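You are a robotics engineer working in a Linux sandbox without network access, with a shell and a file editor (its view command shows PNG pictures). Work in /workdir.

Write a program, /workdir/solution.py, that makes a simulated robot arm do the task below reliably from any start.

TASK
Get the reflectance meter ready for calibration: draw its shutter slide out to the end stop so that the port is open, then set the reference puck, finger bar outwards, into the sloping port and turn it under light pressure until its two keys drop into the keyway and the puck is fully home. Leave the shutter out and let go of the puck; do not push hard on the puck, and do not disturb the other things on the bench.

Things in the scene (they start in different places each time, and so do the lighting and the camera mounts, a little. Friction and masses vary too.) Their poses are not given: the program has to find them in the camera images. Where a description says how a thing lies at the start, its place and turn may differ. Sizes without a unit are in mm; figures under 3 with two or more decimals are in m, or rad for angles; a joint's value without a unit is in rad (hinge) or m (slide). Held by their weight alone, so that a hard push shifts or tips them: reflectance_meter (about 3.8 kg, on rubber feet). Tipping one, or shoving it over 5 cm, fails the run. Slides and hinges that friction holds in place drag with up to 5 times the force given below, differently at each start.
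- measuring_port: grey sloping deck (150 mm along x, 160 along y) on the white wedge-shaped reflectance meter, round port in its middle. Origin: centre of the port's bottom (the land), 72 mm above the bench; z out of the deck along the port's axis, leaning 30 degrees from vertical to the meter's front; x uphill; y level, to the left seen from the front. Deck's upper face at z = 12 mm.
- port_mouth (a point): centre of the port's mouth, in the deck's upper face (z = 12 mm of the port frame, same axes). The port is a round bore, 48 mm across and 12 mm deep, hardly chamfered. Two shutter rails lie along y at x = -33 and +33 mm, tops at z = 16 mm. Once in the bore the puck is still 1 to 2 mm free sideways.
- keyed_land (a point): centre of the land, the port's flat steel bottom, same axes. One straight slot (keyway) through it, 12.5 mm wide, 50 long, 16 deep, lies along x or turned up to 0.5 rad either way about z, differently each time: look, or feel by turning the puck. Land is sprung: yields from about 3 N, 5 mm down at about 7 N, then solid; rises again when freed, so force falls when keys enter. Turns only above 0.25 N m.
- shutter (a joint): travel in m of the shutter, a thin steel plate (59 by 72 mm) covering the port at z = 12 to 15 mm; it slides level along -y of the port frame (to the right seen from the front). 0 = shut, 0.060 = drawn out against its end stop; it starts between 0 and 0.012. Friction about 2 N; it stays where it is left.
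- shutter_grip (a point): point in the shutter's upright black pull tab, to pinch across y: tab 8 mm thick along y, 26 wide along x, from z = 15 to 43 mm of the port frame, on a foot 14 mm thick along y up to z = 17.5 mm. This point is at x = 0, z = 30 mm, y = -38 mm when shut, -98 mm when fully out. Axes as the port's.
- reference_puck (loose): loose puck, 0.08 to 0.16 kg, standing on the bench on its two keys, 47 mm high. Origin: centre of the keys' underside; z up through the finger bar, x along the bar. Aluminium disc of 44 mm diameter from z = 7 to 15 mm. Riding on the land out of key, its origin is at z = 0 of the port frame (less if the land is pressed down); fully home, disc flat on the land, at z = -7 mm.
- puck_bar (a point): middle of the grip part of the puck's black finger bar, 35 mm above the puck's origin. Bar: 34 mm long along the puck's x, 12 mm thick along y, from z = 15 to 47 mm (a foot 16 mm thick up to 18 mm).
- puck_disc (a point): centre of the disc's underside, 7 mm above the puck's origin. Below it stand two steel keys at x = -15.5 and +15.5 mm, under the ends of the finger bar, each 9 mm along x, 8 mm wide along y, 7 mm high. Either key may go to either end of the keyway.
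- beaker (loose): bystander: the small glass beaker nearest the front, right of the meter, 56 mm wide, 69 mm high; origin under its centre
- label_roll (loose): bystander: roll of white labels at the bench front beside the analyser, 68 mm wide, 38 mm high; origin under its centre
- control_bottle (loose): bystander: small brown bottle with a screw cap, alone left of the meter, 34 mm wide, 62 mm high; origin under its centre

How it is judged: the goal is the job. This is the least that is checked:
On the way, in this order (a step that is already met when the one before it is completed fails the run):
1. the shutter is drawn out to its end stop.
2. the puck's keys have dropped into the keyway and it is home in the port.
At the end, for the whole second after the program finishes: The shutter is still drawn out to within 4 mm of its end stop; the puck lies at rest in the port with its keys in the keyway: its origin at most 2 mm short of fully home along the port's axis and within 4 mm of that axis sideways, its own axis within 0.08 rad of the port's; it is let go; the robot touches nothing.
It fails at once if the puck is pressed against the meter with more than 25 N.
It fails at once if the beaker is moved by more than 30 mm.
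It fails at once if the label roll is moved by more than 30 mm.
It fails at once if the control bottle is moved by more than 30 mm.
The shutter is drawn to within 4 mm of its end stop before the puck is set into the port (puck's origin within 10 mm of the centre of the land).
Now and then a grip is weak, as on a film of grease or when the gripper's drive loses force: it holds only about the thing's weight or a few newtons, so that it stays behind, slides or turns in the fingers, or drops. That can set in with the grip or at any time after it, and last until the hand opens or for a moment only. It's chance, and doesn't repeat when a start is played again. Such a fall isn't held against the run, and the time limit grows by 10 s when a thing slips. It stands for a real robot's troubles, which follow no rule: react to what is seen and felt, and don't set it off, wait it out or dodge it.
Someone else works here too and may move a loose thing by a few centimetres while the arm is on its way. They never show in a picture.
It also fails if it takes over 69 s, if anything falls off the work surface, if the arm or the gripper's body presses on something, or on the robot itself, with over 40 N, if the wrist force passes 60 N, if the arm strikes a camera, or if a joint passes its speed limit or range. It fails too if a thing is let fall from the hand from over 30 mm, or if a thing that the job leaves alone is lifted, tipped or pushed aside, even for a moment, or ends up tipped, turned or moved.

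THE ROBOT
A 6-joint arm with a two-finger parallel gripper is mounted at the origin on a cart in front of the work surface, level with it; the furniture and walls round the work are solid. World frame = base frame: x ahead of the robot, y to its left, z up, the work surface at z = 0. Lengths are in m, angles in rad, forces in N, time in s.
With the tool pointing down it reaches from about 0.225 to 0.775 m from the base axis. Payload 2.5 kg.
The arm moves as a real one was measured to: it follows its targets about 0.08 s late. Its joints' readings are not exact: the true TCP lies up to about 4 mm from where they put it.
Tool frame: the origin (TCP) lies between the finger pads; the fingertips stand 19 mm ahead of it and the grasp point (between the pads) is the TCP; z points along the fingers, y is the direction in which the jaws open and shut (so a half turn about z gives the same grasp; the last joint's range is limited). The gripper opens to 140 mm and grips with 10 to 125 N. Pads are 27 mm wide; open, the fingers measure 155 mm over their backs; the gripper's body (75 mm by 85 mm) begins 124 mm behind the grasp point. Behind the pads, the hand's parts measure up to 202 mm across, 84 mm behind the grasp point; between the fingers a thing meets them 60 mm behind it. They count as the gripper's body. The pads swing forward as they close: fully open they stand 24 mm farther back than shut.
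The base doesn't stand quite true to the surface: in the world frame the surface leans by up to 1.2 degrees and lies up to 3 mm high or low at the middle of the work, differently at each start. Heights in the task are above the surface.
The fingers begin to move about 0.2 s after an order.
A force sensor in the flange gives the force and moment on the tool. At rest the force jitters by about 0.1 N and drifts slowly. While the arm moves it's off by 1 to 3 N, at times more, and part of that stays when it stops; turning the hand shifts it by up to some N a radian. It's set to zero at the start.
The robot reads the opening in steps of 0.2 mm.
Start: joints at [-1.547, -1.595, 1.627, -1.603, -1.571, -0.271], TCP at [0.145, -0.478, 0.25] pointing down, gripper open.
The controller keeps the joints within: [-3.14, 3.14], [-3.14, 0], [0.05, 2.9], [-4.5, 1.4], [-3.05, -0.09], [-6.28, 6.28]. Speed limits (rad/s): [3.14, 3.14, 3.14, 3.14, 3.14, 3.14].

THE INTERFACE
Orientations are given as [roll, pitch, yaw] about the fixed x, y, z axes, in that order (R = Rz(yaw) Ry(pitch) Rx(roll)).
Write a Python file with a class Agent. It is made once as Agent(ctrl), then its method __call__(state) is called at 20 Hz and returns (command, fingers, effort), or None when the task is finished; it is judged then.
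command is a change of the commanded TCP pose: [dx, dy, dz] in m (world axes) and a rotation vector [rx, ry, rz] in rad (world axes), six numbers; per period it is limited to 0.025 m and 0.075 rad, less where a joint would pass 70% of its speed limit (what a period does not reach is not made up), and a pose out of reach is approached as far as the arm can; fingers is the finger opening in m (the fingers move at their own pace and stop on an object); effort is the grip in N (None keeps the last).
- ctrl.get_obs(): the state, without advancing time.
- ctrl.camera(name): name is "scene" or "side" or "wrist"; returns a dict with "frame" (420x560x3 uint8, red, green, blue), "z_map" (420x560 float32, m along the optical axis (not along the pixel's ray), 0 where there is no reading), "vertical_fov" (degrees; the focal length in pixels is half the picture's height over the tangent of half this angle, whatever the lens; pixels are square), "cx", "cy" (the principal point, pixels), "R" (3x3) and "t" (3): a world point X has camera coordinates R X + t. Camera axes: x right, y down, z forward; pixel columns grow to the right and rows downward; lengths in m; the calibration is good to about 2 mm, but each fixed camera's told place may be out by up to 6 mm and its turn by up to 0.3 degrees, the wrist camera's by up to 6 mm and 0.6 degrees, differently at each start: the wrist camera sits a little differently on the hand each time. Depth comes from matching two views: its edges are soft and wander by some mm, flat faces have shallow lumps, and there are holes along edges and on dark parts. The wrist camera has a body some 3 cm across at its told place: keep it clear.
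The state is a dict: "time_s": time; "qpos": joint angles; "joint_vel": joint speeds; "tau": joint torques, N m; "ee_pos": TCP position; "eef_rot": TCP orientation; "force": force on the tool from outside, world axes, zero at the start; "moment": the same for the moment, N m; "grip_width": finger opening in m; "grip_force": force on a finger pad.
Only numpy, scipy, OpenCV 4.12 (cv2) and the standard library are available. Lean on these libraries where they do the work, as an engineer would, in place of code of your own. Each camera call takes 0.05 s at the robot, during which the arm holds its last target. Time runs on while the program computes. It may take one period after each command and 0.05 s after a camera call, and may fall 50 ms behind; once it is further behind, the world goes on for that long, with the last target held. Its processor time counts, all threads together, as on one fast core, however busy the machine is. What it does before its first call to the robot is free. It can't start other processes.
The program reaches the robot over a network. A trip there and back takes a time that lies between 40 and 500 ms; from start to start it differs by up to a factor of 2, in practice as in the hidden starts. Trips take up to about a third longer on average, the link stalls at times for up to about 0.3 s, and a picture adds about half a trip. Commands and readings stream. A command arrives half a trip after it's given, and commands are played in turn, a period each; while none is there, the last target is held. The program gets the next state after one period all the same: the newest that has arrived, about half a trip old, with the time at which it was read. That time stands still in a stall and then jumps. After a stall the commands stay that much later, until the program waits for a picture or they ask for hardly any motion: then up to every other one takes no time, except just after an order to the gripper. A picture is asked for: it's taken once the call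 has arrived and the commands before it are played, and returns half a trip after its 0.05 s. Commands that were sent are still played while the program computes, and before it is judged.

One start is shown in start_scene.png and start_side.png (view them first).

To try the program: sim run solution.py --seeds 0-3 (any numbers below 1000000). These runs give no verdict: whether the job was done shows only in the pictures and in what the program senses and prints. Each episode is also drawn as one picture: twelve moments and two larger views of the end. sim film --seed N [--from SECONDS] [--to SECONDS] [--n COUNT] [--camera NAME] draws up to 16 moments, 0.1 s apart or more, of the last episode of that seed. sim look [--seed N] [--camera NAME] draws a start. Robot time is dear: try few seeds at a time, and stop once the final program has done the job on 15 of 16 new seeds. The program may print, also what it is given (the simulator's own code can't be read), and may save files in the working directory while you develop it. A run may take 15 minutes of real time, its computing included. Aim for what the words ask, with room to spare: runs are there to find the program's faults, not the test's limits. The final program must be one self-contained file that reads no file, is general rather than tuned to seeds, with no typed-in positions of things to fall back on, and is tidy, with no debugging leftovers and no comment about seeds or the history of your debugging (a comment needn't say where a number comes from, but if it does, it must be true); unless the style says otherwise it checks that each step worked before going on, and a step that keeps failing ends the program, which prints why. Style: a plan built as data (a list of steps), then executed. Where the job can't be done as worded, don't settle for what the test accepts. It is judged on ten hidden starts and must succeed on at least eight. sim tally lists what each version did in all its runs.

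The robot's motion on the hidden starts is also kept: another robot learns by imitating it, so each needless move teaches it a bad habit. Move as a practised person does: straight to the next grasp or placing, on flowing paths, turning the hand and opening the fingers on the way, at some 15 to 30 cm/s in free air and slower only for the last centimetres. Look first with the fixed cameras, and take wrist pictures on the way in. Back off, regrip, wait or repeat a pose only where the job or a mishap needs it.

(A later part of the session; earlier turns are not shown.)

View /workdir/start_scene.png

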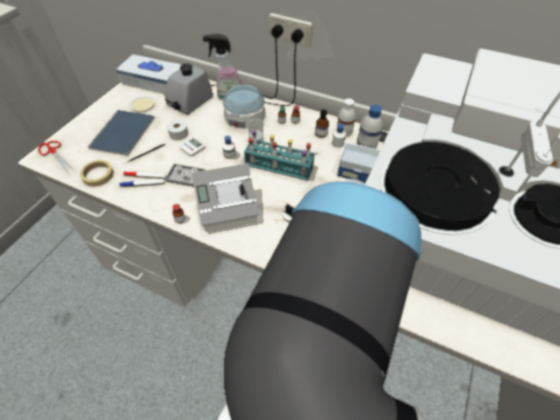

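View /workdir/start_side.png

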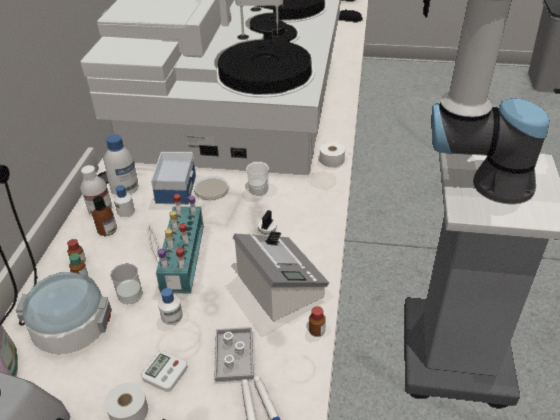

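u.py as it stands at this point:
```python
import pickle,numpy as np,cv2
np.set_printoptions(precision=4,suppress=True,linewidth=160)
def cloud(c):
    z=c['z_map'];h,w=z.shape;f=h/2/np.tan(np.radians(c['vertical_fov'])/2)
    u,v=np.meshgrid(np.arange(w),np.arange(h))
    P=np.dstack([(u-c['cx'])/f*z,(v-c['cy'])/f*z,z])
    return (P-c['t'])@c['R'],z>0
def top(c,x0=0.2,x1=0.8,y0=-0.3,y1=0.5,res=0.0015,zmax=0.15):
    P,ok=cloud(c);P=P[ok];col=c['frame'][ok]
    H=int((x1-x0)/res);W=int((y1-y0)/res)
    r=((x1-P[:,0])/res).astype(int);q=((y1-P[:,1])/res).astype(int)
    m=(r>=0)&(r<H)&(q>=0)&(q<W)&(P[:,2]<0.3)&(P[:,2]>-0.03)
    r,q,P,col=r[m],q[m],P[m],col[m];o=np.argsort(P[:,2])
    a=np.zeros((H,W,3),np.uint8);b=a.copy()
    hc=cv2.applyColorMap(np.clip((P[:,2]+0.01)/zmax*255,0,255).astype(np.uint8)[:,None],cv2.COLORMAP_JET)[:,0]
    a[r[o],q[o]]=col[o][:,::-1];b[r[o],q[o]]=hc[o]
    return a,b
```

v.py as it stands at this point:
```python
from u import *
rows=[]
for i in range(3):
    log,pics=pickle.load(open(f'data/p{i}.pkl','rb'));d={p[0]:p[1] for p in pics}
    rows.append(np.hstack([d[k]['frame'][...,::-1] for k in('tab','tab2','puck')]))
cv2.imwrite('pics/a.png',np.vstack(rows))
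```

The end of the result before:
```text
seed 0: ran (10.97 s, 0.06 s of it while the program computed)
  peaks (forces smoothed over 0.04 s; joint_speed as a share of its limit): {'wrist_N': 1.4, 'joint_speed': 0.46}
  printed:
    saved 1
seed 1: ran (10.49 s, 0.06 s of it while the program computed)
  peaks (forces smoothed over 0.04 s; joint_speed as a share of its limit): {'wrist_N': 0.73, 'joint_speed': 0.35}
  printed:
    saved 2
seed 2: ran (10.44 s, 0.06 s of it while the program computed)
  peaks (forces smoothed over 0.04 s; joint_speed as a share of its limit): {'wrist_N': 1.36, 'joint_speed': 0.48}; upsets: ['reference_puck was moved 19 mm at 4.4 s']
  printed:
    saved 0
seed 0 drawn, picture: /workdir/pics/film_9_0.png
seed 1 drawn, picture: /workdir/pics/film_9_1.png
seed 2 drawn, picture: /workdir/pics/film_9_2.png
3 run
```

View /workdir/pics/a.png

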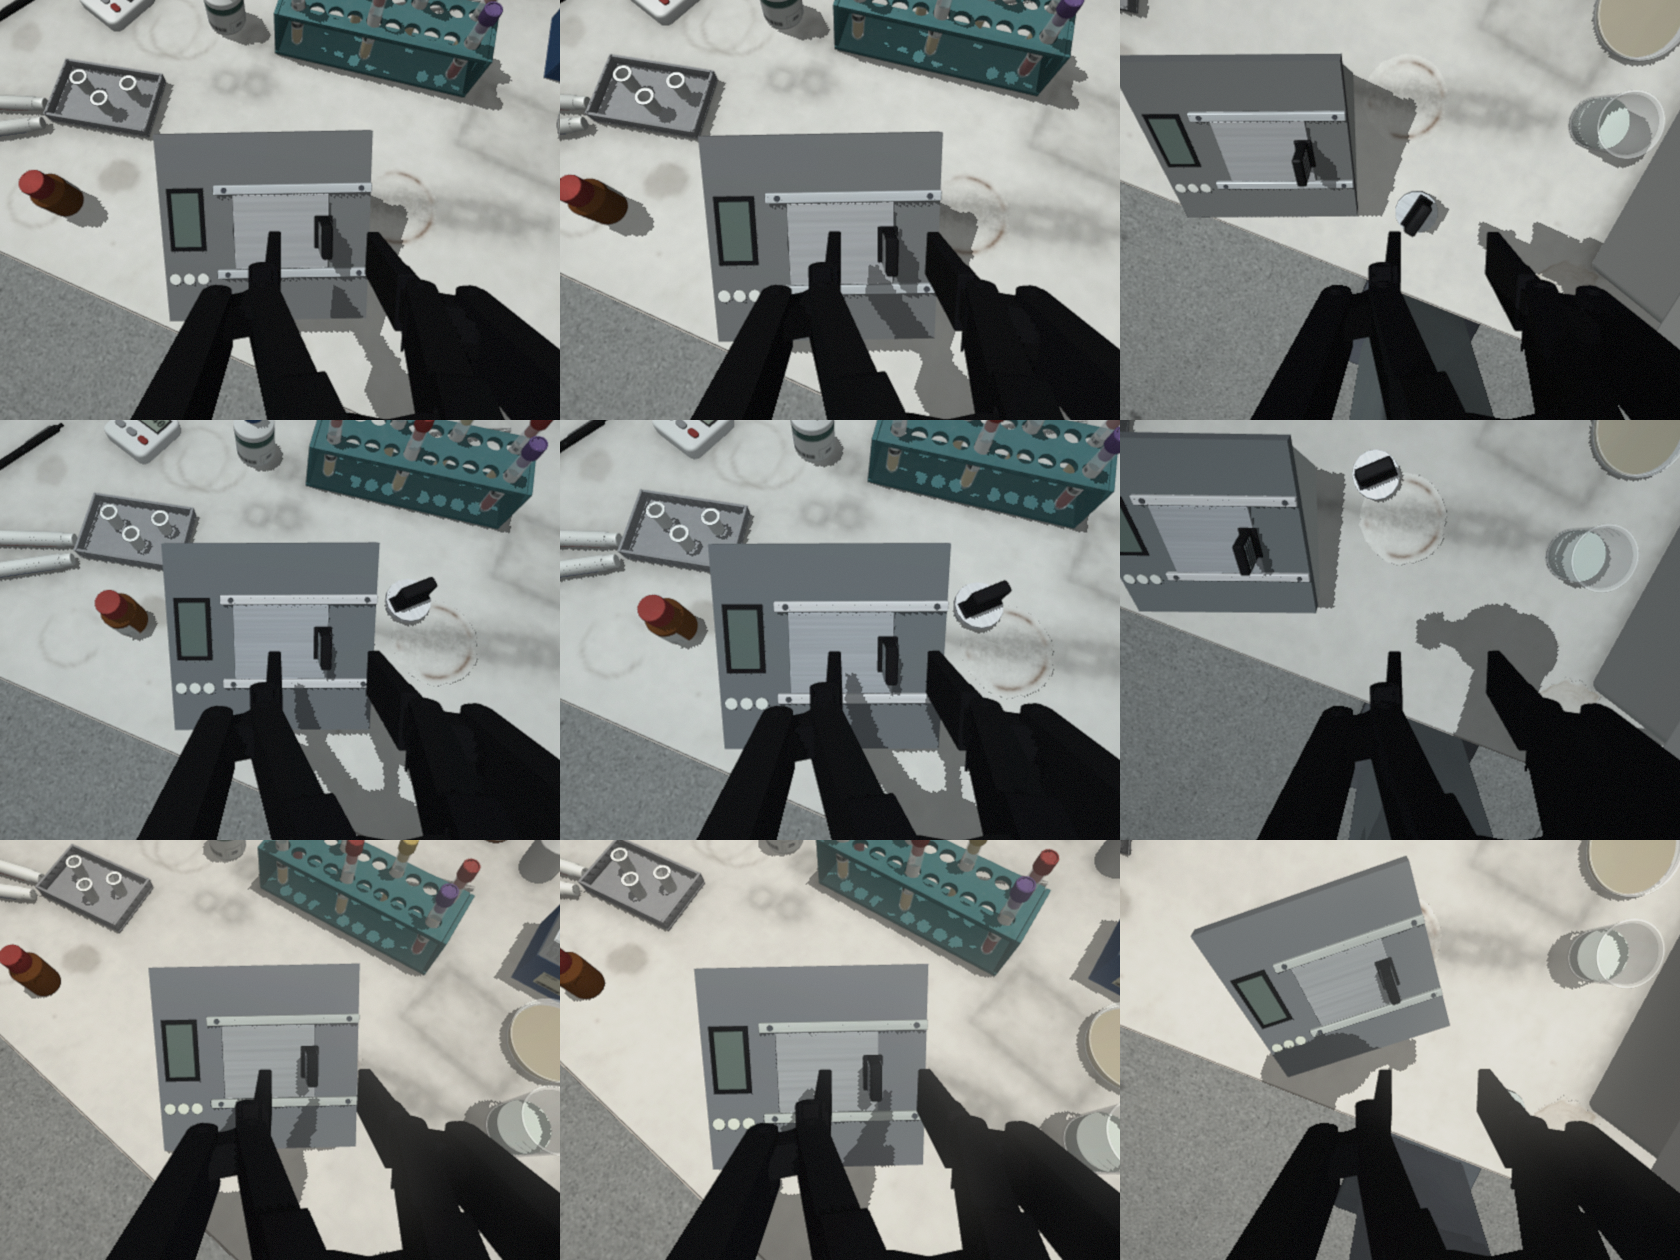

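```bash
cd /workdir; cat > v.py <<'E'
from u import *
from scipy.spatial.transform import Rotation as Ro
log,pics=pickle.load(open(f'data/p1.pkl','rb'))
for k,(st,p,R,f) in enumerate(log):
    if k<12 or k%8==0 or 104<k<135: print(k,st['time_s'],(st['ee_pos']-p)*1000,Ro.from_matrix(Ro.from_euler('xyz',st['eef_rot']).as_matrix()@R.T).as_rotvec(),st['force'].round(2),st['grip_width'])
for P in pics:
    if len(P)>3:
        tag,c,st,p,R=P
        print(tag,st['time_s'],(st['ee_pos']-p)*1000,R.T@(-c['R'].T@c['t']-p))
rows=[]
for i in range(3):
    log,pics=pickle.load(open(f'data/p{i}.pkl','rb'));d={p[0]:p[1:] for p in pics}
    o,M=d['meter'];c=d['tab2'][0];P,ok=cloud(c);q=(P-o)@M
    zc=cv2.applyColorMap(np.clip((q[...,2]+0.0)/0.05*255,0,255).astype(np.uint8),cv2.COLORMAP_JET);zc[~ok]=0
    rows.append(cv2.resize(np.hstack([c['frame'][170:320,130:410,::-1],zc[170:320,130:410]]),None,fx=3,fy=3,interpolation=cv2.INTER_NEAREST))
cv2.imwrite('pics/a.png',np.vstack(rows))
E
python3 v.py
```

View /workdir/pics/a.png

View /workdir/pics/film_9_0.png

```text
0 0.0 [-0.091  -0.2604 -0.0098] [ 0.0001  0.0001 -0.0004] [0. 0. 0.] 0.14007
1 0.475 [-0.3562 -1.0335 -0.0387] [ 0.0002  0.0005 -0.0016] [ 0.02 -0.14 -0.26] 0.14007
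2 0.5167 [-0.8092 -2.3144 -0.0862] [ 0.0005  0.0011 -0.0036] [ 0.22 -0.14 -0.01] 0.14007
3 0.5917 [-1.4238 -4.0809 -0.1516] [ 0.0009  0.002  -0.0062] [-0.22  0.18 -0.12] 0.14007
4 0.6417 [-2.1468 -6.2077 -0.2332] [ 0.0014  0.0031 -0.0095] [-0.11 -0.14  0.3 ] 0.14007
5 0.6833 [-2.9942 -8.5878 -0.3348] [ 0.0019  0.0042 -0.0131] [-0.5  -0.29  0.12] 0.14007
6 0.7167 [ -3.9436 -11.2839  -0.4399] [ 0.0025  0.0056 -0.0173] [-0.38 -0.25 -0.21] 0.14007
7 0.7833 [ -4.6586 -13.2782  -0.5138] [ 0.003   0.0066 -0.0204] [-0.93  0.26 -0.32] 0.13593
8 0.825 [ -5.5681 -15.836   -0.6602] [ 0.0037  0.0079 -0.0244] [-0.6  -0.22 -0.31] 0.12604
9 0.8917 [ -6.2763 -17.8918  -0.6539] [ 0.004   0.0089 -0.0276] [-0.43 -0.8  -0.76] 0.10925
10 0.925 [ -7.4584 -21.2357  -0.7538] [ 0.0048  0.0106 -0.0327] [-0.25 -0.72 -1.02] 0.10097
11 0.975 [ -8.2996 -23.6421  -0.8394] [ 0.0054  0.0118 -0.0365] [-0.76 -0.39 -0.73] 0.08855
16 1.2417 [-11.4589 -32.5211  -0.9008] [ 0.0074  0.0164 -0.0508] [-1.32  0.21 -0.34] 0.04991
24 1.6167 [-17.5404 -49.3366  -0.6427] [ 0.0114  0.0255 -0.0789] [-1.4   0.3   0.25] 0.04991
32 2.0333 [-20.0471 -55.6669   0.3982] [ 0.0133  0.0297 -0.0921] [-1.35  0.62 -0.31] 0.04991
40 2.4417 [-21.5405 -58.8905   1.8778] [ 0.0145  0.0327 -0.1016] [-3.42  0.87 -1.67] 0.04991
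48 2.8417 [-22.4696 -60.3853   3.6858] [ 0.0154  0.0351 -0.1092] [-4.84 -0.91 -1.05] 0.04991
56 3.2417 [-22.3915 -58.8638   5.5538] [ 0.0157  0.036  -0.1119] [-5.42 -1.65 -0.87] 0.04991
64 3.6417 [-21.4075 -54.7185   7.2761] [ 0.0154  0.0353 -0.1095] [-7.75 -2.27 -3.44] 0.04991
72 4.025 [-20.8954 -51.84     8.9627] [ 0.0157  0.0355 -0.1096] [-8.12 -1.78 -2.08] 0.04991
80 4.4417 [-16.9434 -40.7969   8.7939] [ 0.0131  0.0296 -0.0913] [-8.09 -4.63 -2.67] 0.04991
88 4.8083 [-15.6012 -36.5778   9.2455] [ 0.0124  0.0278 -0.0859] [-9.04 -5.74 -3.15] 0.04991
96 5.2333 [-10.0441 -22.9987   6.5979] [ 0.0081  0.0183 -0.0563] [-8.39 -6.55 -3.33] 0.04991
104 5.6417 [ -5.0608 -11.3958   3.5033] [ 0.0041  0.0094 -0.0287] [-9.6  -6.47 -3.73] 0.04991
105 5.675 [ -4.8354 -10.8609   3.3609] [ 0.0039  0.009  -0.0274] [-8.23 -6.72 -3.1 ] 0.04991
106 5.7333 [-3.9815 -8.9135  2.7564] [ 0.0032  0.0074 -0.0225] [-8.07 -7.15 -2.35] 0.04991
107 5.7917 [-3.1486 -7.0485  2.1823] [ 0.0026  0.0059 -0.0179] [-8.63 -7.11 -3.27] 0.04991
108 5.8417 [-2.4907 -5.5624  1.7068] [ 0.002   0.0047 -0.0141] [-8.32 -6.81 -3.91] 0.04991
109 5.875 [-2.0491 -4.5721  1.3936] [ 0.0016  0.0039 -0.0116] [-8.45 -6.94 -3.37] 0.04991
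110 5.9417 [-1.2028 -2.6628  0.7873] [ 0.0009  0.0023 -0.0068] [-8.36 -7.03 -3.79] 0.04991
111 6.2167 [-0.0112 -0.0016 -0.029 ] [-0.      0.0001 -0.    ] [-8.99 -6.65 -3.98] 0.04991
112 6.275 [-0.0036  0.002  -0.0202] [-0.  0. -0.] [-8.85 -6.53 -3.88] 0.04991
113 6.3167 [-0.002  -0.0015 -0.0131] [-0.  0. -0.] [-8.76 -6.65 -4.15] 0.04991
114 6.375 [-0.0037  0.002  -0.0131] [-0.  0.  0.] [-8.67 -6.41 -4.3 ] 0.04991
115 6.425 [ 0.0005 -0.0004 -0.0031] [-0. -0. -0.] [-8.93 -6.59 -4.28] 0.04991
116 6.4667 [-0.3712 -0.1691  0.7301] [-0. -0. -0.] [-8.97 -6.49 -3.84] 0.04991
117 7.1667 [-1.3979 -0.6025  2.7202] [0. 0. 0.] [-8.87 -6.49 -3.96] 0.04991
118 7.2083 [-2.8975 -1.2525  5.6602] [ 0. -0.  0.] [-9.05 -6.59 -3.99] 0.04991
119 7.2667 [-4.7215 -2.0511  9.2104] [ 0.  0. -0.] [-9.31 -6.5  -4.05] 0.04991
120 7.3167 [-6.5382 -2.8311 12.8858] [ 0.0001 -0.0002  0.    ] [-9.05 -6.87 -3.69] 0.04991
121 7.375 [-7.7919 -3.3784 15.5208] [ 0.0002 -0.0004  0.    ] [-8.72 -6.79 -3.23] 0.04991
122 7.4167 [-8.6988 -3.775  17.3907] [ 0.0003 -0.0005 -0.    ] [-9.8  -6.95 -3.2 ] 0.04991
123 7.45 [-9.256  -4.0041 18.5067] [ 0.0003 -0.0005  0.    ] [-8.98 -6.78 -3.42] 0.04991
124 7.525 [-7.6775 -3.3079 15.2968] [ 0.0002 -0.0004  0.    ] [-8.53 -6.22 -3.29] 0.04991
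125 7.5583 [-6.7778 -2.9253 13.4615] [ 0.0001 -0.0003  0.    ] [-8.59 -6.16 -3.42] 0.04991
126 7.625 [-4.2694 -1.8479  8.3739] [ 0. -0.  0.] [-8.91 -6.31 -4.7 ] 0.04991
127 7.675 [-2.6373 -1.1605  5.0082] [-0.0001  0.0002 -0.    ] [-8.98 -6.18 -4.49] 0.04991
128 7.7167 [-1.6947 -0.7765  2.961 ] [-0.0002  0.0005 -0.0001] [-8.59 -6.24 -4.09] 0.04991
129 7.775 [-0.6645 -0.3226  0.9723] [-0.0002  0.0005 -0.0001] [-8.55 -6.05 -4.05] 0.04991
130 7.8167 [-0.2822 -0.1596  0.2384] [-0.0002  0.0004 -0.0001] [-8.43 -6.22 -4.08] 0.04991
131 7.875 [-0.0812 -0.0672 -0.1024] [-0.0002  0.0004 -0.0001] [-8.53 -6.33 -3.73] 0.04991
132 7.925 [-0.1427  1.2019 -0.5646] [ 0.0016 -0.0035 -0.0002] [-8.6  -6.46 -3.3 ] 0.04991
133 8.2 [-0.4522  4.7539 -1.7982] [ 0.0064 -0.0144 -0.0005] [-8.45 -6.68 -3.49] 0.04991
134 8.2333 [-0.9843 10.2998 -3.8863] [ 0.0139 -0.0312 -0.0012] [-8.42 -6.54 -3.27] 0.04991
136 8.35 [-2.6007 25.4868 -9.7942] [ 0.0341 -0.0766 -0.0027] [-9.8  -6.52 -3.56] 0.04991
144 8.7417 [ -5.509   59.3516 -22.6133] [ 0.0788 -0.1792 -0.0063] [-8.66 -6.5  -2.11] 0.04991
152 9.15 [-0.542  10.2259 -3.7977] [ 0.0138 -0.0322 -0.0017] [-8.88 -7.57  0.37] 0.04991
start 0.1583 [0. 0. 0.] [ 0.075  -0.0248 -0.2049]
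side 0.375 [0. 0. 0.] [-1.5922 -0.7105 -0.7007]
tab0 6.175 [-0.022  -0.0301 -0.041 ] [ 0.0749 -0.0245 -0.2051]
tab 6.7 [-0.0021 -0.0016 -0.0061] [ 0.075  -0.0248 -0.2049]
scene 6.9083 [-0.0012  0.0032 -0.0032] [-0.2013  0.1829 -0.9109]
side2 7.1 [ 0.0094 -0.0038  0.004 ] [ 0.5778 -0.87   -0.5607]
tab2 8.15 [ 0.0031 -0.0031 -0.006 ] [ 0.075  -0.0248 -0.2048]
puck 9.625 [ 0.0046 -0.0032 -0.0077] [ 0.075  -0.0248 -0.2048]
```

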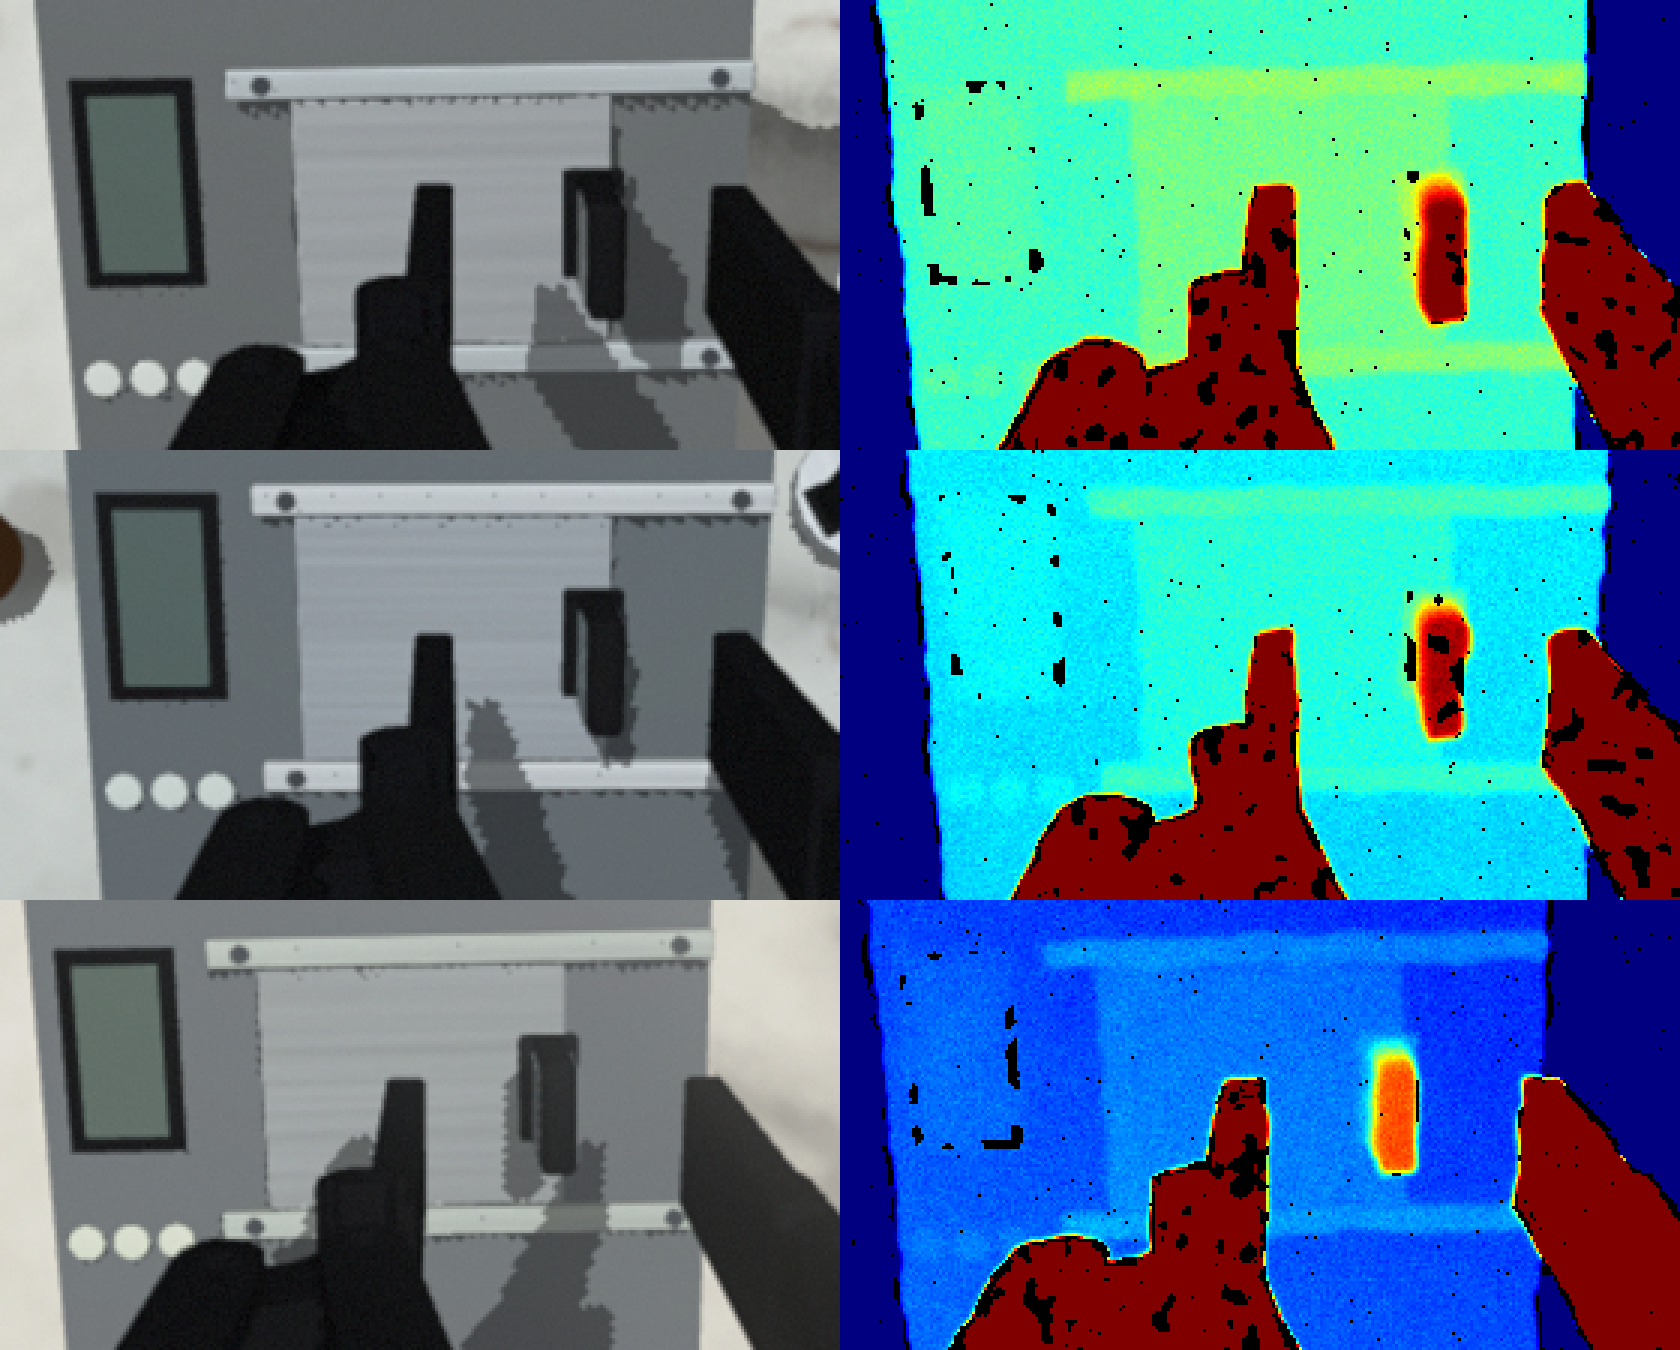

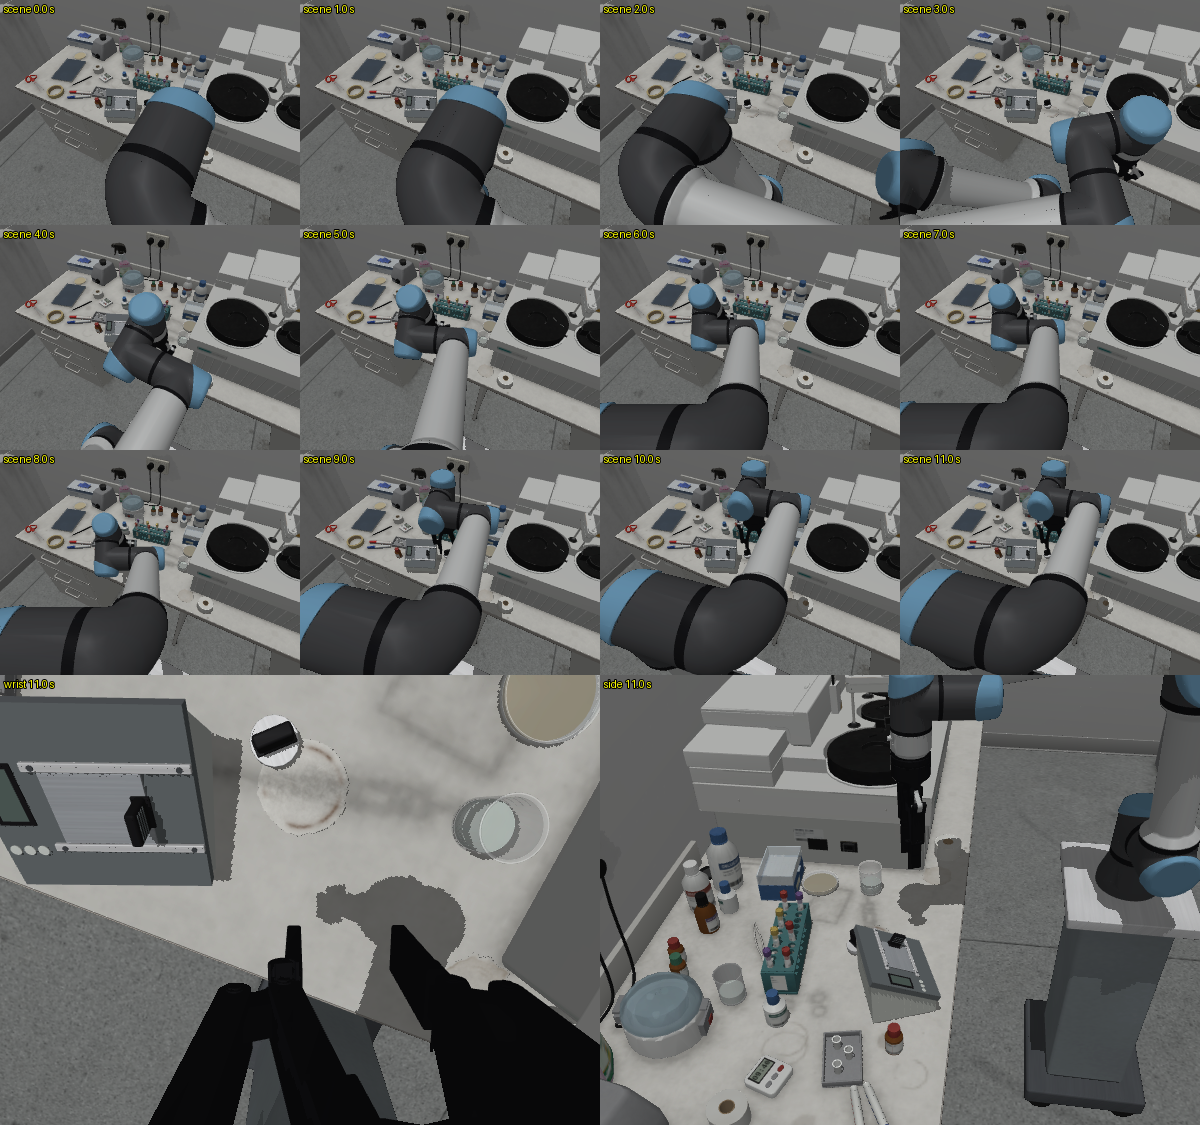

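```bash
cd /workdir; cat > p2.py <<'E'
from u import *
from scipy.spatial.transform import Rotation as Rot
from scipy.ndimage import map_coordinates
import glob
def proj(c,X):
    f=210/np.tan(np.radians(c['vertical_fov'])/2);q=X@c['R'].T+c['t']
    return q[...,:2]/q[...,2:]*f+[c['cx'],c['cy']]
if __name__=='__main__':
  rows=[]
  for i in range(6):
    d=pickle.load(open(f'data/g{i}.pkl','rb'));c=d['wrist'];st=d['st']
    R=Rot.from_euler('xyz',st['eef_rot']).as_matrix();p=st['ee_pos']
    P,ok=cloud(c);q=(P-p)@R*1000
    g=c['frame'].mean(2)
    for s in(-1,1):
        m=ok&(q[...,2]>-40)&(q[...,2]<20)&(q[...,1]*s>50)
        m=cv2.erode(m.astype(np.uint8),np.ones((3,3),np.uint8))>0
        print(i,s,np.percentile(q[m],[1,50,99],axis=0).T.round(1).tolist())
    im=cv2.resize(c['frame'][220:340,140:540,::-1],None,fx=4,fy=4,interpolation=cv2.INTER_NEAREST).copy()
    for s in(-1,1):
        X=np.array([[-13.5,70,-40],[-13.5,70,-5],[13.5,70,-5],[13.5,77.5,-5],[13.5,77.5,-40]])*[1,s,1]/1000
        uv=(proj(c,X@R.T+p)-[140,220]+.5)*4
        cv2.polylines(im,[uv.astype(np.int32)],False,(0,0,255))
    rows.append(im)
  cv2.imwrite('pics/a.png',np.vstack(rows[:3]))
E
python3 p2.py
```

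View /workdir/pics/a.png

```text
0 -1 [[-11.4, 8.4, 13.6], [-76.0, -70.9, -70.1], [-38.1, -26.8, -10.7]]
0 1 [[-11.6, 0.9, 13.4], [68.5, 69.3, 74.0], [-38.8, -25.4, -10.1]]
1 -1 [[-15.7, -0.1, 9.0], [-74.9, -69.9, -68.9], [-37.7, -24.0, -9.3]]
1 1 [[-16.6, -2.8, 8.7], [69.4, 70.4, 75.3], [-38.8, -21.7, -7.3]]
2 -1 [[-12.7, 3.1, 10.7], [-80.5, -75.0, -74.4], [-38.6, -27.7, -10.5]]
2 1 [[-13.9, 0.4, 11.1], [64.2, 65.3, 69.5], [-38.9, -25.5, -8.6]]
3 -1 [[-12.4, 5.5, 10.4], [-74.6, -69.4, -68.5], [-37.4, -24.8, -11.7]]
3 1 [[-14.9, -0.1, 10.1], [70.0, 70.9, 75.5], [-38.4, -23.8, -8.7]]
4 -1 [[-8.8, 5.0, 14.9], [-76.4, -70.9, -70.3], [-37.6, -25.2, -6.9]]
4 1 [[-9.8, 3.5, 15.4], [68.2, 69.2, 73.1], [-38.8, -24.3, -3.3]]
5 -1 [[-5.7, 5.9, 18.0], [-73.9, -69.5, -68.9], [-38.4, -27.1, -9.8]]
5 1 [[-7.6, 6.0, 17.4], [69.8, 70.8, 75.8], [-38.6, -25.3, -5.9]]
```

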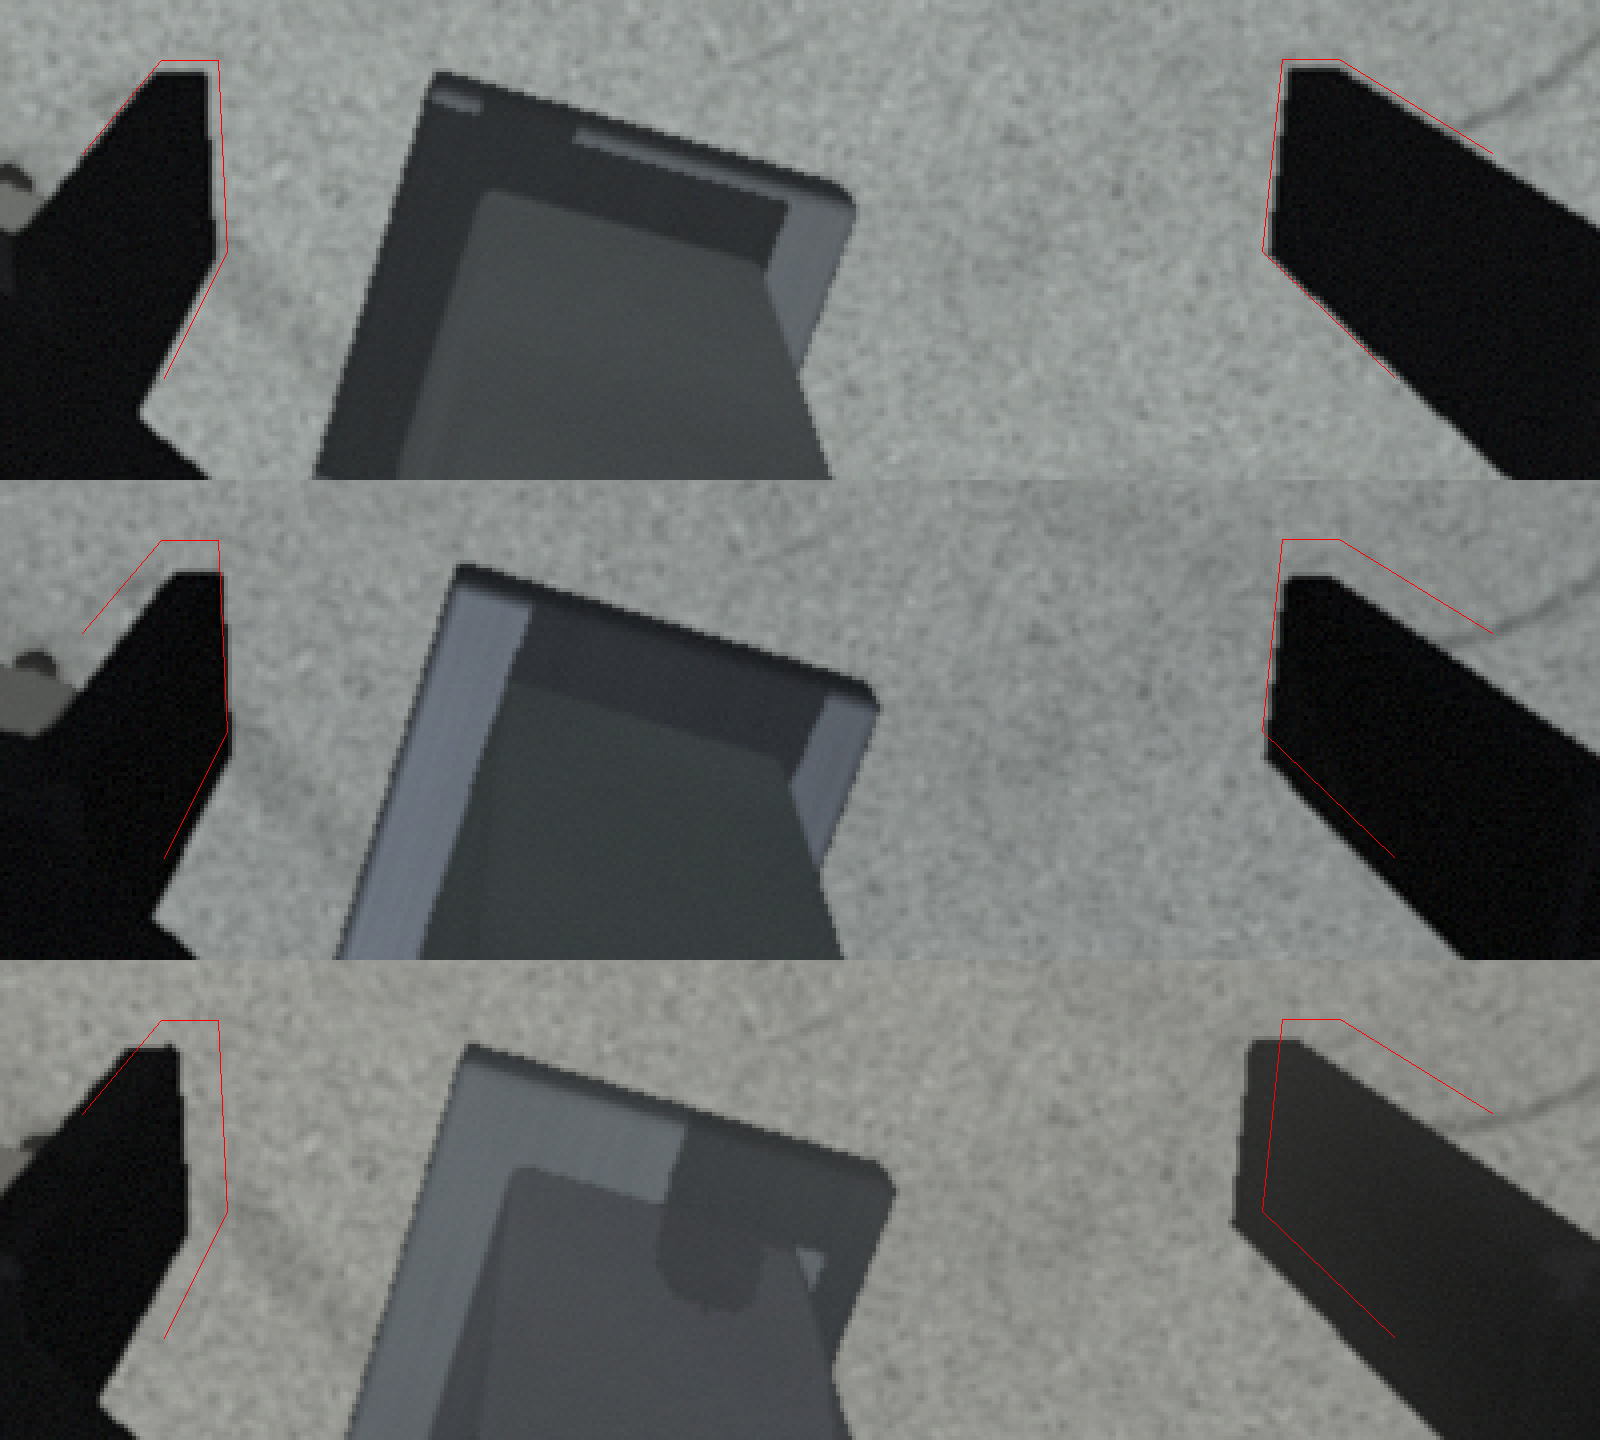

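```bash
cd /workdir; cat > vis.py <<'E'
import cv2
import numpy as np
from scipy.optimize import least_squares
from scipy.spatial.transform import Rotation

cv2.setNumThreads(1)
MM = 1e-3
X, Y, Z = np.eye(3)


def unit(v):
    return v / np.linalg.norm(v, axis=-1, keepdims=True)


def turn(rotvec):
    return Rotation.from_rotvec(rotvec).as_matrix()


class Pose:
    """A rigid frame: origin p and axes R (columns) in its parent frame."""

    def __init__(self, p=(0, 0, 0), R=np.eye(3)):
        self.p, self.R = np.array(p, float), np.array(R, float)

    def __matmul__(self, other):
        return Pose(self.out(other.p), self.R @ other.R)

    def inv(self):
        return Pose(-self.p @ self.R, self.R.T)

    def out(self, points):
        return np.asarray(points) @ self.R.T + self.p

    def into(self, points):
        return (np.asarray(points) - self.p) @ self.R

    def shifted(self, step):
        return Pose(self.p + step, self.R)

    def nudged(self, twist):
        """This frame moved by a shift and a rotation vector in its own axes."""
        return self @ Pose(twist[:3], turn(twist[3:]))


class View:
    def __init__(self, shot, mount_fix=Pose()):
        self.depth = shot["z_map"]
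        self.valid = self.depth > 0
        self.grey = cv2.cvtColor(shot["frame"], cv2.COLOR_RGB2GRAY).astype(np.float32)
        self.focal = self.depth.shape[0] / 2 / np.tan(np.radians(shot["vertical_fov"]) / 2)
        self.centre = np.array([shot["cx"], shot["cy"]])
        self.pose = Pose(shot["t"], shot["R"]).inv() @ mount_fix

    def cloud(self, frame=Pose()):
        rows, cols = np.indices(self.depth.shape, np.float32)
        rays = cv2.merge([(cols - np.float32(self.centre[0])) / np.float32(self.focal) * self.depth,
                          (rows - np.float32(self.centre[1])) / np.float32(self.focal) * self.depth, self.depth])
        camera = frame.inv() @ self.pose
        return cv2.transform(rays, np.c_[camera.R, camera.p])

    def project(self, points):
        q = self.pose.into(points)
        return q[..., :2] / q[..., 2:] * self.focal + self.centre

    def sample(self, image, pixels, how=cv2.INTER_LINEAR):
        return cv2.remap(image, pixels.astype(np.float32), None, how)


def line(a, b, bright, count):
    """Edge samples (point, tangent, direction of the brighter side) from a to b, given in mm."""
    a, b = np.array(a) * MM, np.array(b) * MM
    points = a + np.linspace(0, 1, count)[:, None] * (b - a)
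    return np.stack([points, np.tile(unit(b - a), (count, 1)), np.tile(bright, (count, 1))], 1)


def fit_edges(view, pose, edges, free, reaches, contrast=6, extra=None):
    free = list(free)
    for reach in reaches:
        points = pose.out(edges[:, 0])
        px = view.project(points)
        along = unit(view.project(points + MM * edges[:, 1] @ pose.R.T) - px)
        normal = along[:, ::-1] * [1, -1]
        normal *= np.sign(np.sum(normal * (view.project(points + MM * edges[:, 2] @ pose.R.T) - px), 1))[:, None]
        steps = np.arange(-reach - 1.5, reach + 1.6, 0.5)
        profile = view.sample(view.grey, px[:, None] + steps[:, None] * normal[:, None])
        rise = profile[:, 4:] - profile[:, :-4]
        k = 1 + rise[:, 1:-1].argmax(1)
        lo, top, hi = (rise[np.arange(len(k)), k + d] for d in (-1, 0, 1))
        offset = steps[k + 2] + np.clip(0.25 * (hi - lo) / np.maximum(2 * top - lo - hi, 1e-3), -0.5, 0.5)
        seen = top > contrast
        found = px + offset[:, None] * normal

        def moved(values):
            twist = np.zeros(6)
            twist[free] = values
            return pose.nudged(twist * [MM, MM, MM, 0.01, 0.01, 0.01])

        def misses(values):
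            return np.sum((view.project(moved(values).out(edges[:, 0])) - found) * normal, 1)

        fit = least_squares(lambda v: np.r_[misses(v)[seen], 0.02 * v], np.zeros(len(free)),
                            loss="soft_l1" if reach>3 else "cauchy", f_scale=0.5, max_nfev=12)
        res = misses(fit.x)
        pose = moved(fit.x)
    return pose, np.where(seen, res, np.nan)

def finger_edges(w=13.5,g=70,b=77.5,zt=-5):
    edges = []
    for s in (-1, 1):
        edges += [line((-11, s * g, zt), (11, s * g, zt), -s * Y, 16),
                  line((w, s * (g+1.5), zt), (w, s * (g+5), zt), Z, 6),
                  line((-w, s * g, zt-3), (-w, s * g, -35), -X, 12)]
    return np.concatenate(edges)
E
cat > v.py <<'E'
from vis import *
from u import pickle
import time
for i in range(6):
    d=pickle.load(open(f'data/g{i}.pkl','rb'));c=d['wrist'];st=d['st']
    T=Pose(st['ee_pos'],Rotation.from_euler('xyz',st['eef_rot']).as_matrix())
    v=View(c);t=time.process_time()
    P,res=fit_edges(v,T,finger_edges(),(0,1,2,5),(16,8,3,2),contrast=20)
    D=T.inv()@P
    print(i,D.p*1000,Rotation.from_matrix(D.R).as_rotvec(),np.nanstd(res),np.isnan(res).sum(),time.process_time()-t,[np.nanmean(a).round(2) for a in np.split(res,[16,22,34,50,56])])
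    q=v.cloud(P)*1000
    for s in(-1,1):
        m=v.valid&(q[...,2]>-35)&(q[...,2]<-12)&(q[...,1]*s>50)&(abs(q[...,0])<8)
        print('    ',np.median(q[m][:,1]))
E
python3 v.py
```

```text
0 [ 0.7819 -0.8848 -3.5566] [-0.     -0.     -0.0051] 0.8117789949155161 0 0.012499284 [np.float64(-0.12), np.float64(1.78), np.float64(0.12), np.float64(-0.07), np.float64(2.25), np.float64(0.13)]
     -69.74754
     70.153786
1 [-3.6916  0.4499 -0.5692] [-0.     -0.      0.0065] 0.6558741670799009 0 0.010762853000000017 [np.float64(-0.18), np.float64(1.75), np.float64(0.17), np.float64(-0.09), np.float64(1.33), np.float64(0.22)]
     -70.17316
     69.9048
2 [-1.6102 -4.947  -1.9175] [ 0.     -0.     -0.0067] 0.7325243131562857 0 0.01157215300000003 [np.float64(-0.11), np.float64(1.99), np.float64(0.14), np.float64(-0.06), np.float64(1.62), np.float64(0.11)]
     -69.89129
     70.163826
3 [-2.6832  0.4586 -2.5006] [ 0.     -0.     -0.0116] 0.7444413731858067 0 0.014019746 [np.float64(-0.25), np.float64(0.95), np.float64(0.24), np.float64(-0.05), np.float64(2.32), np.float64(0.13)]
     -69.606636
     70.35047
4 [ 2.0383 -0.7225  3.6072] [-0.      0.     -0.0073] 0.6392509379919963 0 0.011380773000000066 [np.float64(-0.14), np.float64(1.46), np.float64(0.21), np.float64(-0.06), np.float64(1.61), np.float64(0.17)]
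     -70.13248
     69.92963
5 [5.0029 0.7688 1.0593] [-0.    -0.     0.004] 0.7699324684102282 0 0.013146265000000046 [np.float64(-0.14), np.float64(1.41), np.float64(0.18), np.float64(-0.05), np.float64(2.33), np.float64(0.1)]
     -70.2467
     69.98233
```

```bash
cd /workdir; cat >> vis.py <<'E'

def mount(c,st):
    T=Pose(st['ee_pos'],Rotation.from_euler('xyz',st['eef_rot']).as_matrix())
    v=View(c)
    P,res=fit_edges(v,T,finger_edges(13.1),(0,1,2,5),(16,8,3,2),contrast=20)
    return v.pose.inv()@T@P.inv()@v.pose
def fit_plane(p, tol):
    keep=np.ones(len(p),bool)
    for k in (4,2,1,1):
        c=p[keep].mean(0,dtype=float); n=np.linalg.eigh(np.cov(p[keep].T))[1][:,0]
        keep=np.abs((p-c)@n)<k*tol
    return c,(n if n[2]>0 else -n)
def deck_edges():
    return np.concatenate([line((75,-75,12),(75,75,12),X,30),line((-70,80,12),(70,80,12),Y,30),line((20,-80,12),(70,-80,12),-Y,15)])
def ortho(v,F,z,res=0.25,xr=(-80,80),yr=(-110,90)):
    x,y=np.meshgrid(np.arange(xr[1],xr[0],-res),np.arange(yr[1],yr[0],-res),indexing='ij')
    return v.sample(v.grey,v.project(F.out(np.dstack([x,y,x*0+z])*MM)))
E
cat > v.py <<'E'
from vis import *
from u import pickle
ims=[]
for i in range(3):
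    log,pics=pickle.load(open(f'data/p{i}.pkl','rb'));d={p[0]:p[1:] for p in pics}
    fix=mount(*d['start'][:2])
    for tag in('tab0','tab','tab2'):
        F=Pose(*d['meter']);v=View(d[tag][0],fix)
        q=v.cloud(F);m=v.valid&(abs(q[...,2]-.012)<.015)&(abs(q[...,0])<.065)&(abs(q[...,1])<.07)&((abs(q[...,0])>.047)|(q[...,1]>.05))
        c,n=fit_plane(q[m],0.0006)
        F=F@Pose([0,0,c@n/n[2]-.012],turn(np.cross(Z,n)))
        F,res=fit_edges(v,F,deck_edges(),(0,1,5),(20,8,3,2))
        print(i,tag,F.p*1000,np.degrees(np.arccos(F.R[2,2])),F.R[:,1],np.nanstd(res),[np.nanmean(a).round(2) for a in np.split(res,[30,60])], np.std((q[m]-c)@n))
    im=ortho(v,F,16,0.2).astype(np.uint8);im=cv2.cvtColor(im,cv2.COLOR_GRAY2BGR)
    for k in range(-80,90,10):
        im[(80-k)*5-1,::4]=(0,0,255) if k else (0,255,0);im[::4,(90-k)*5]=(0,0,255) if k else (0,255,0)
    ims.append(im)
cv2.imwrite('pics/a.png',np.hstack(ims[:2]))
E
python3 v.py
```

View /workdir/pics/a.png

```text
0 tab0 [495.7044 377.3105  69.9262] 30.129792650671135 [-0.3971  0.9178  0.0045] 0.35145483639121927 [np.float64(-0.05), np.float64(0.04), np.float64(-0.08)] 0.001505018366971919
0 tab [495.7159 377.3139  69.9262] 30.12396480428959 [-0.397   0.9178  0.0046] 0.35955741634964367 [np.float64(-0.06), np.float64(0.04), np.float64(-0.12)] 0.001333136807927046
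0 tab2 [495.6756 377.5929  70.1235] 30.166193305580343 [-0.3969  0.9179  0.0045] 0.366337049329957 [np.float64(-0.01), np.float64(0.05), np.float64(-0.15)] 0.001394166666851623
1 tab0 [505.895  418.1227  74.389 ] 29.846990774655843 [-0.3733  0.9276  0.0173] 0.2973123607101237 [np.float64(-0.01), np.float64(0.07), np.float64(-0.05)] 0.0010777203978127117
1 tab [505.9017 418.1361  74.4295] 29.837042950292684 [-0.373   0.9277  0.0175] 0.3731931632495518 [np.float64(-0.01), np.float64(0.04), np.float64(-0.06)] 0.00109236440617019
1 tab2 [506.0335 418.0237  74.5693] 29.845786209168132 [-0.3735  0.9275  0.0165] 0.40721663316579026 [np.float64(-0.0), np.float64(0.03), np.float64(-0.13)] 0.0009893300989784848
2 tab0 [525.6255 309.4909  67.9782] 28.60323206452496 [-0.6499  0.7598  0.0155] 0.22484713108459603 [np.float64(-0.0), np.float64(-0.07), np.float64(-0.25)] 0.0011694791579576268
2 tab [525.6056 309.5315  67.9708] 28.606825860142624 [-0.6498  0.76    0.0153] 0.2932725477562619 [np.float64(0.0), np.float64(-0.07), np.float64(-0.32)] 0.0011725864272557837
2 tab2 [525.7661 309.6037  68.3171] 28.564642831890218 [-0.6499  0.7598  0.0155] 0.28457830758661234 [np.float64(-0.0), np.float64(-0.06), np.float64(-0.31)] 0.0009537214873761626
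```

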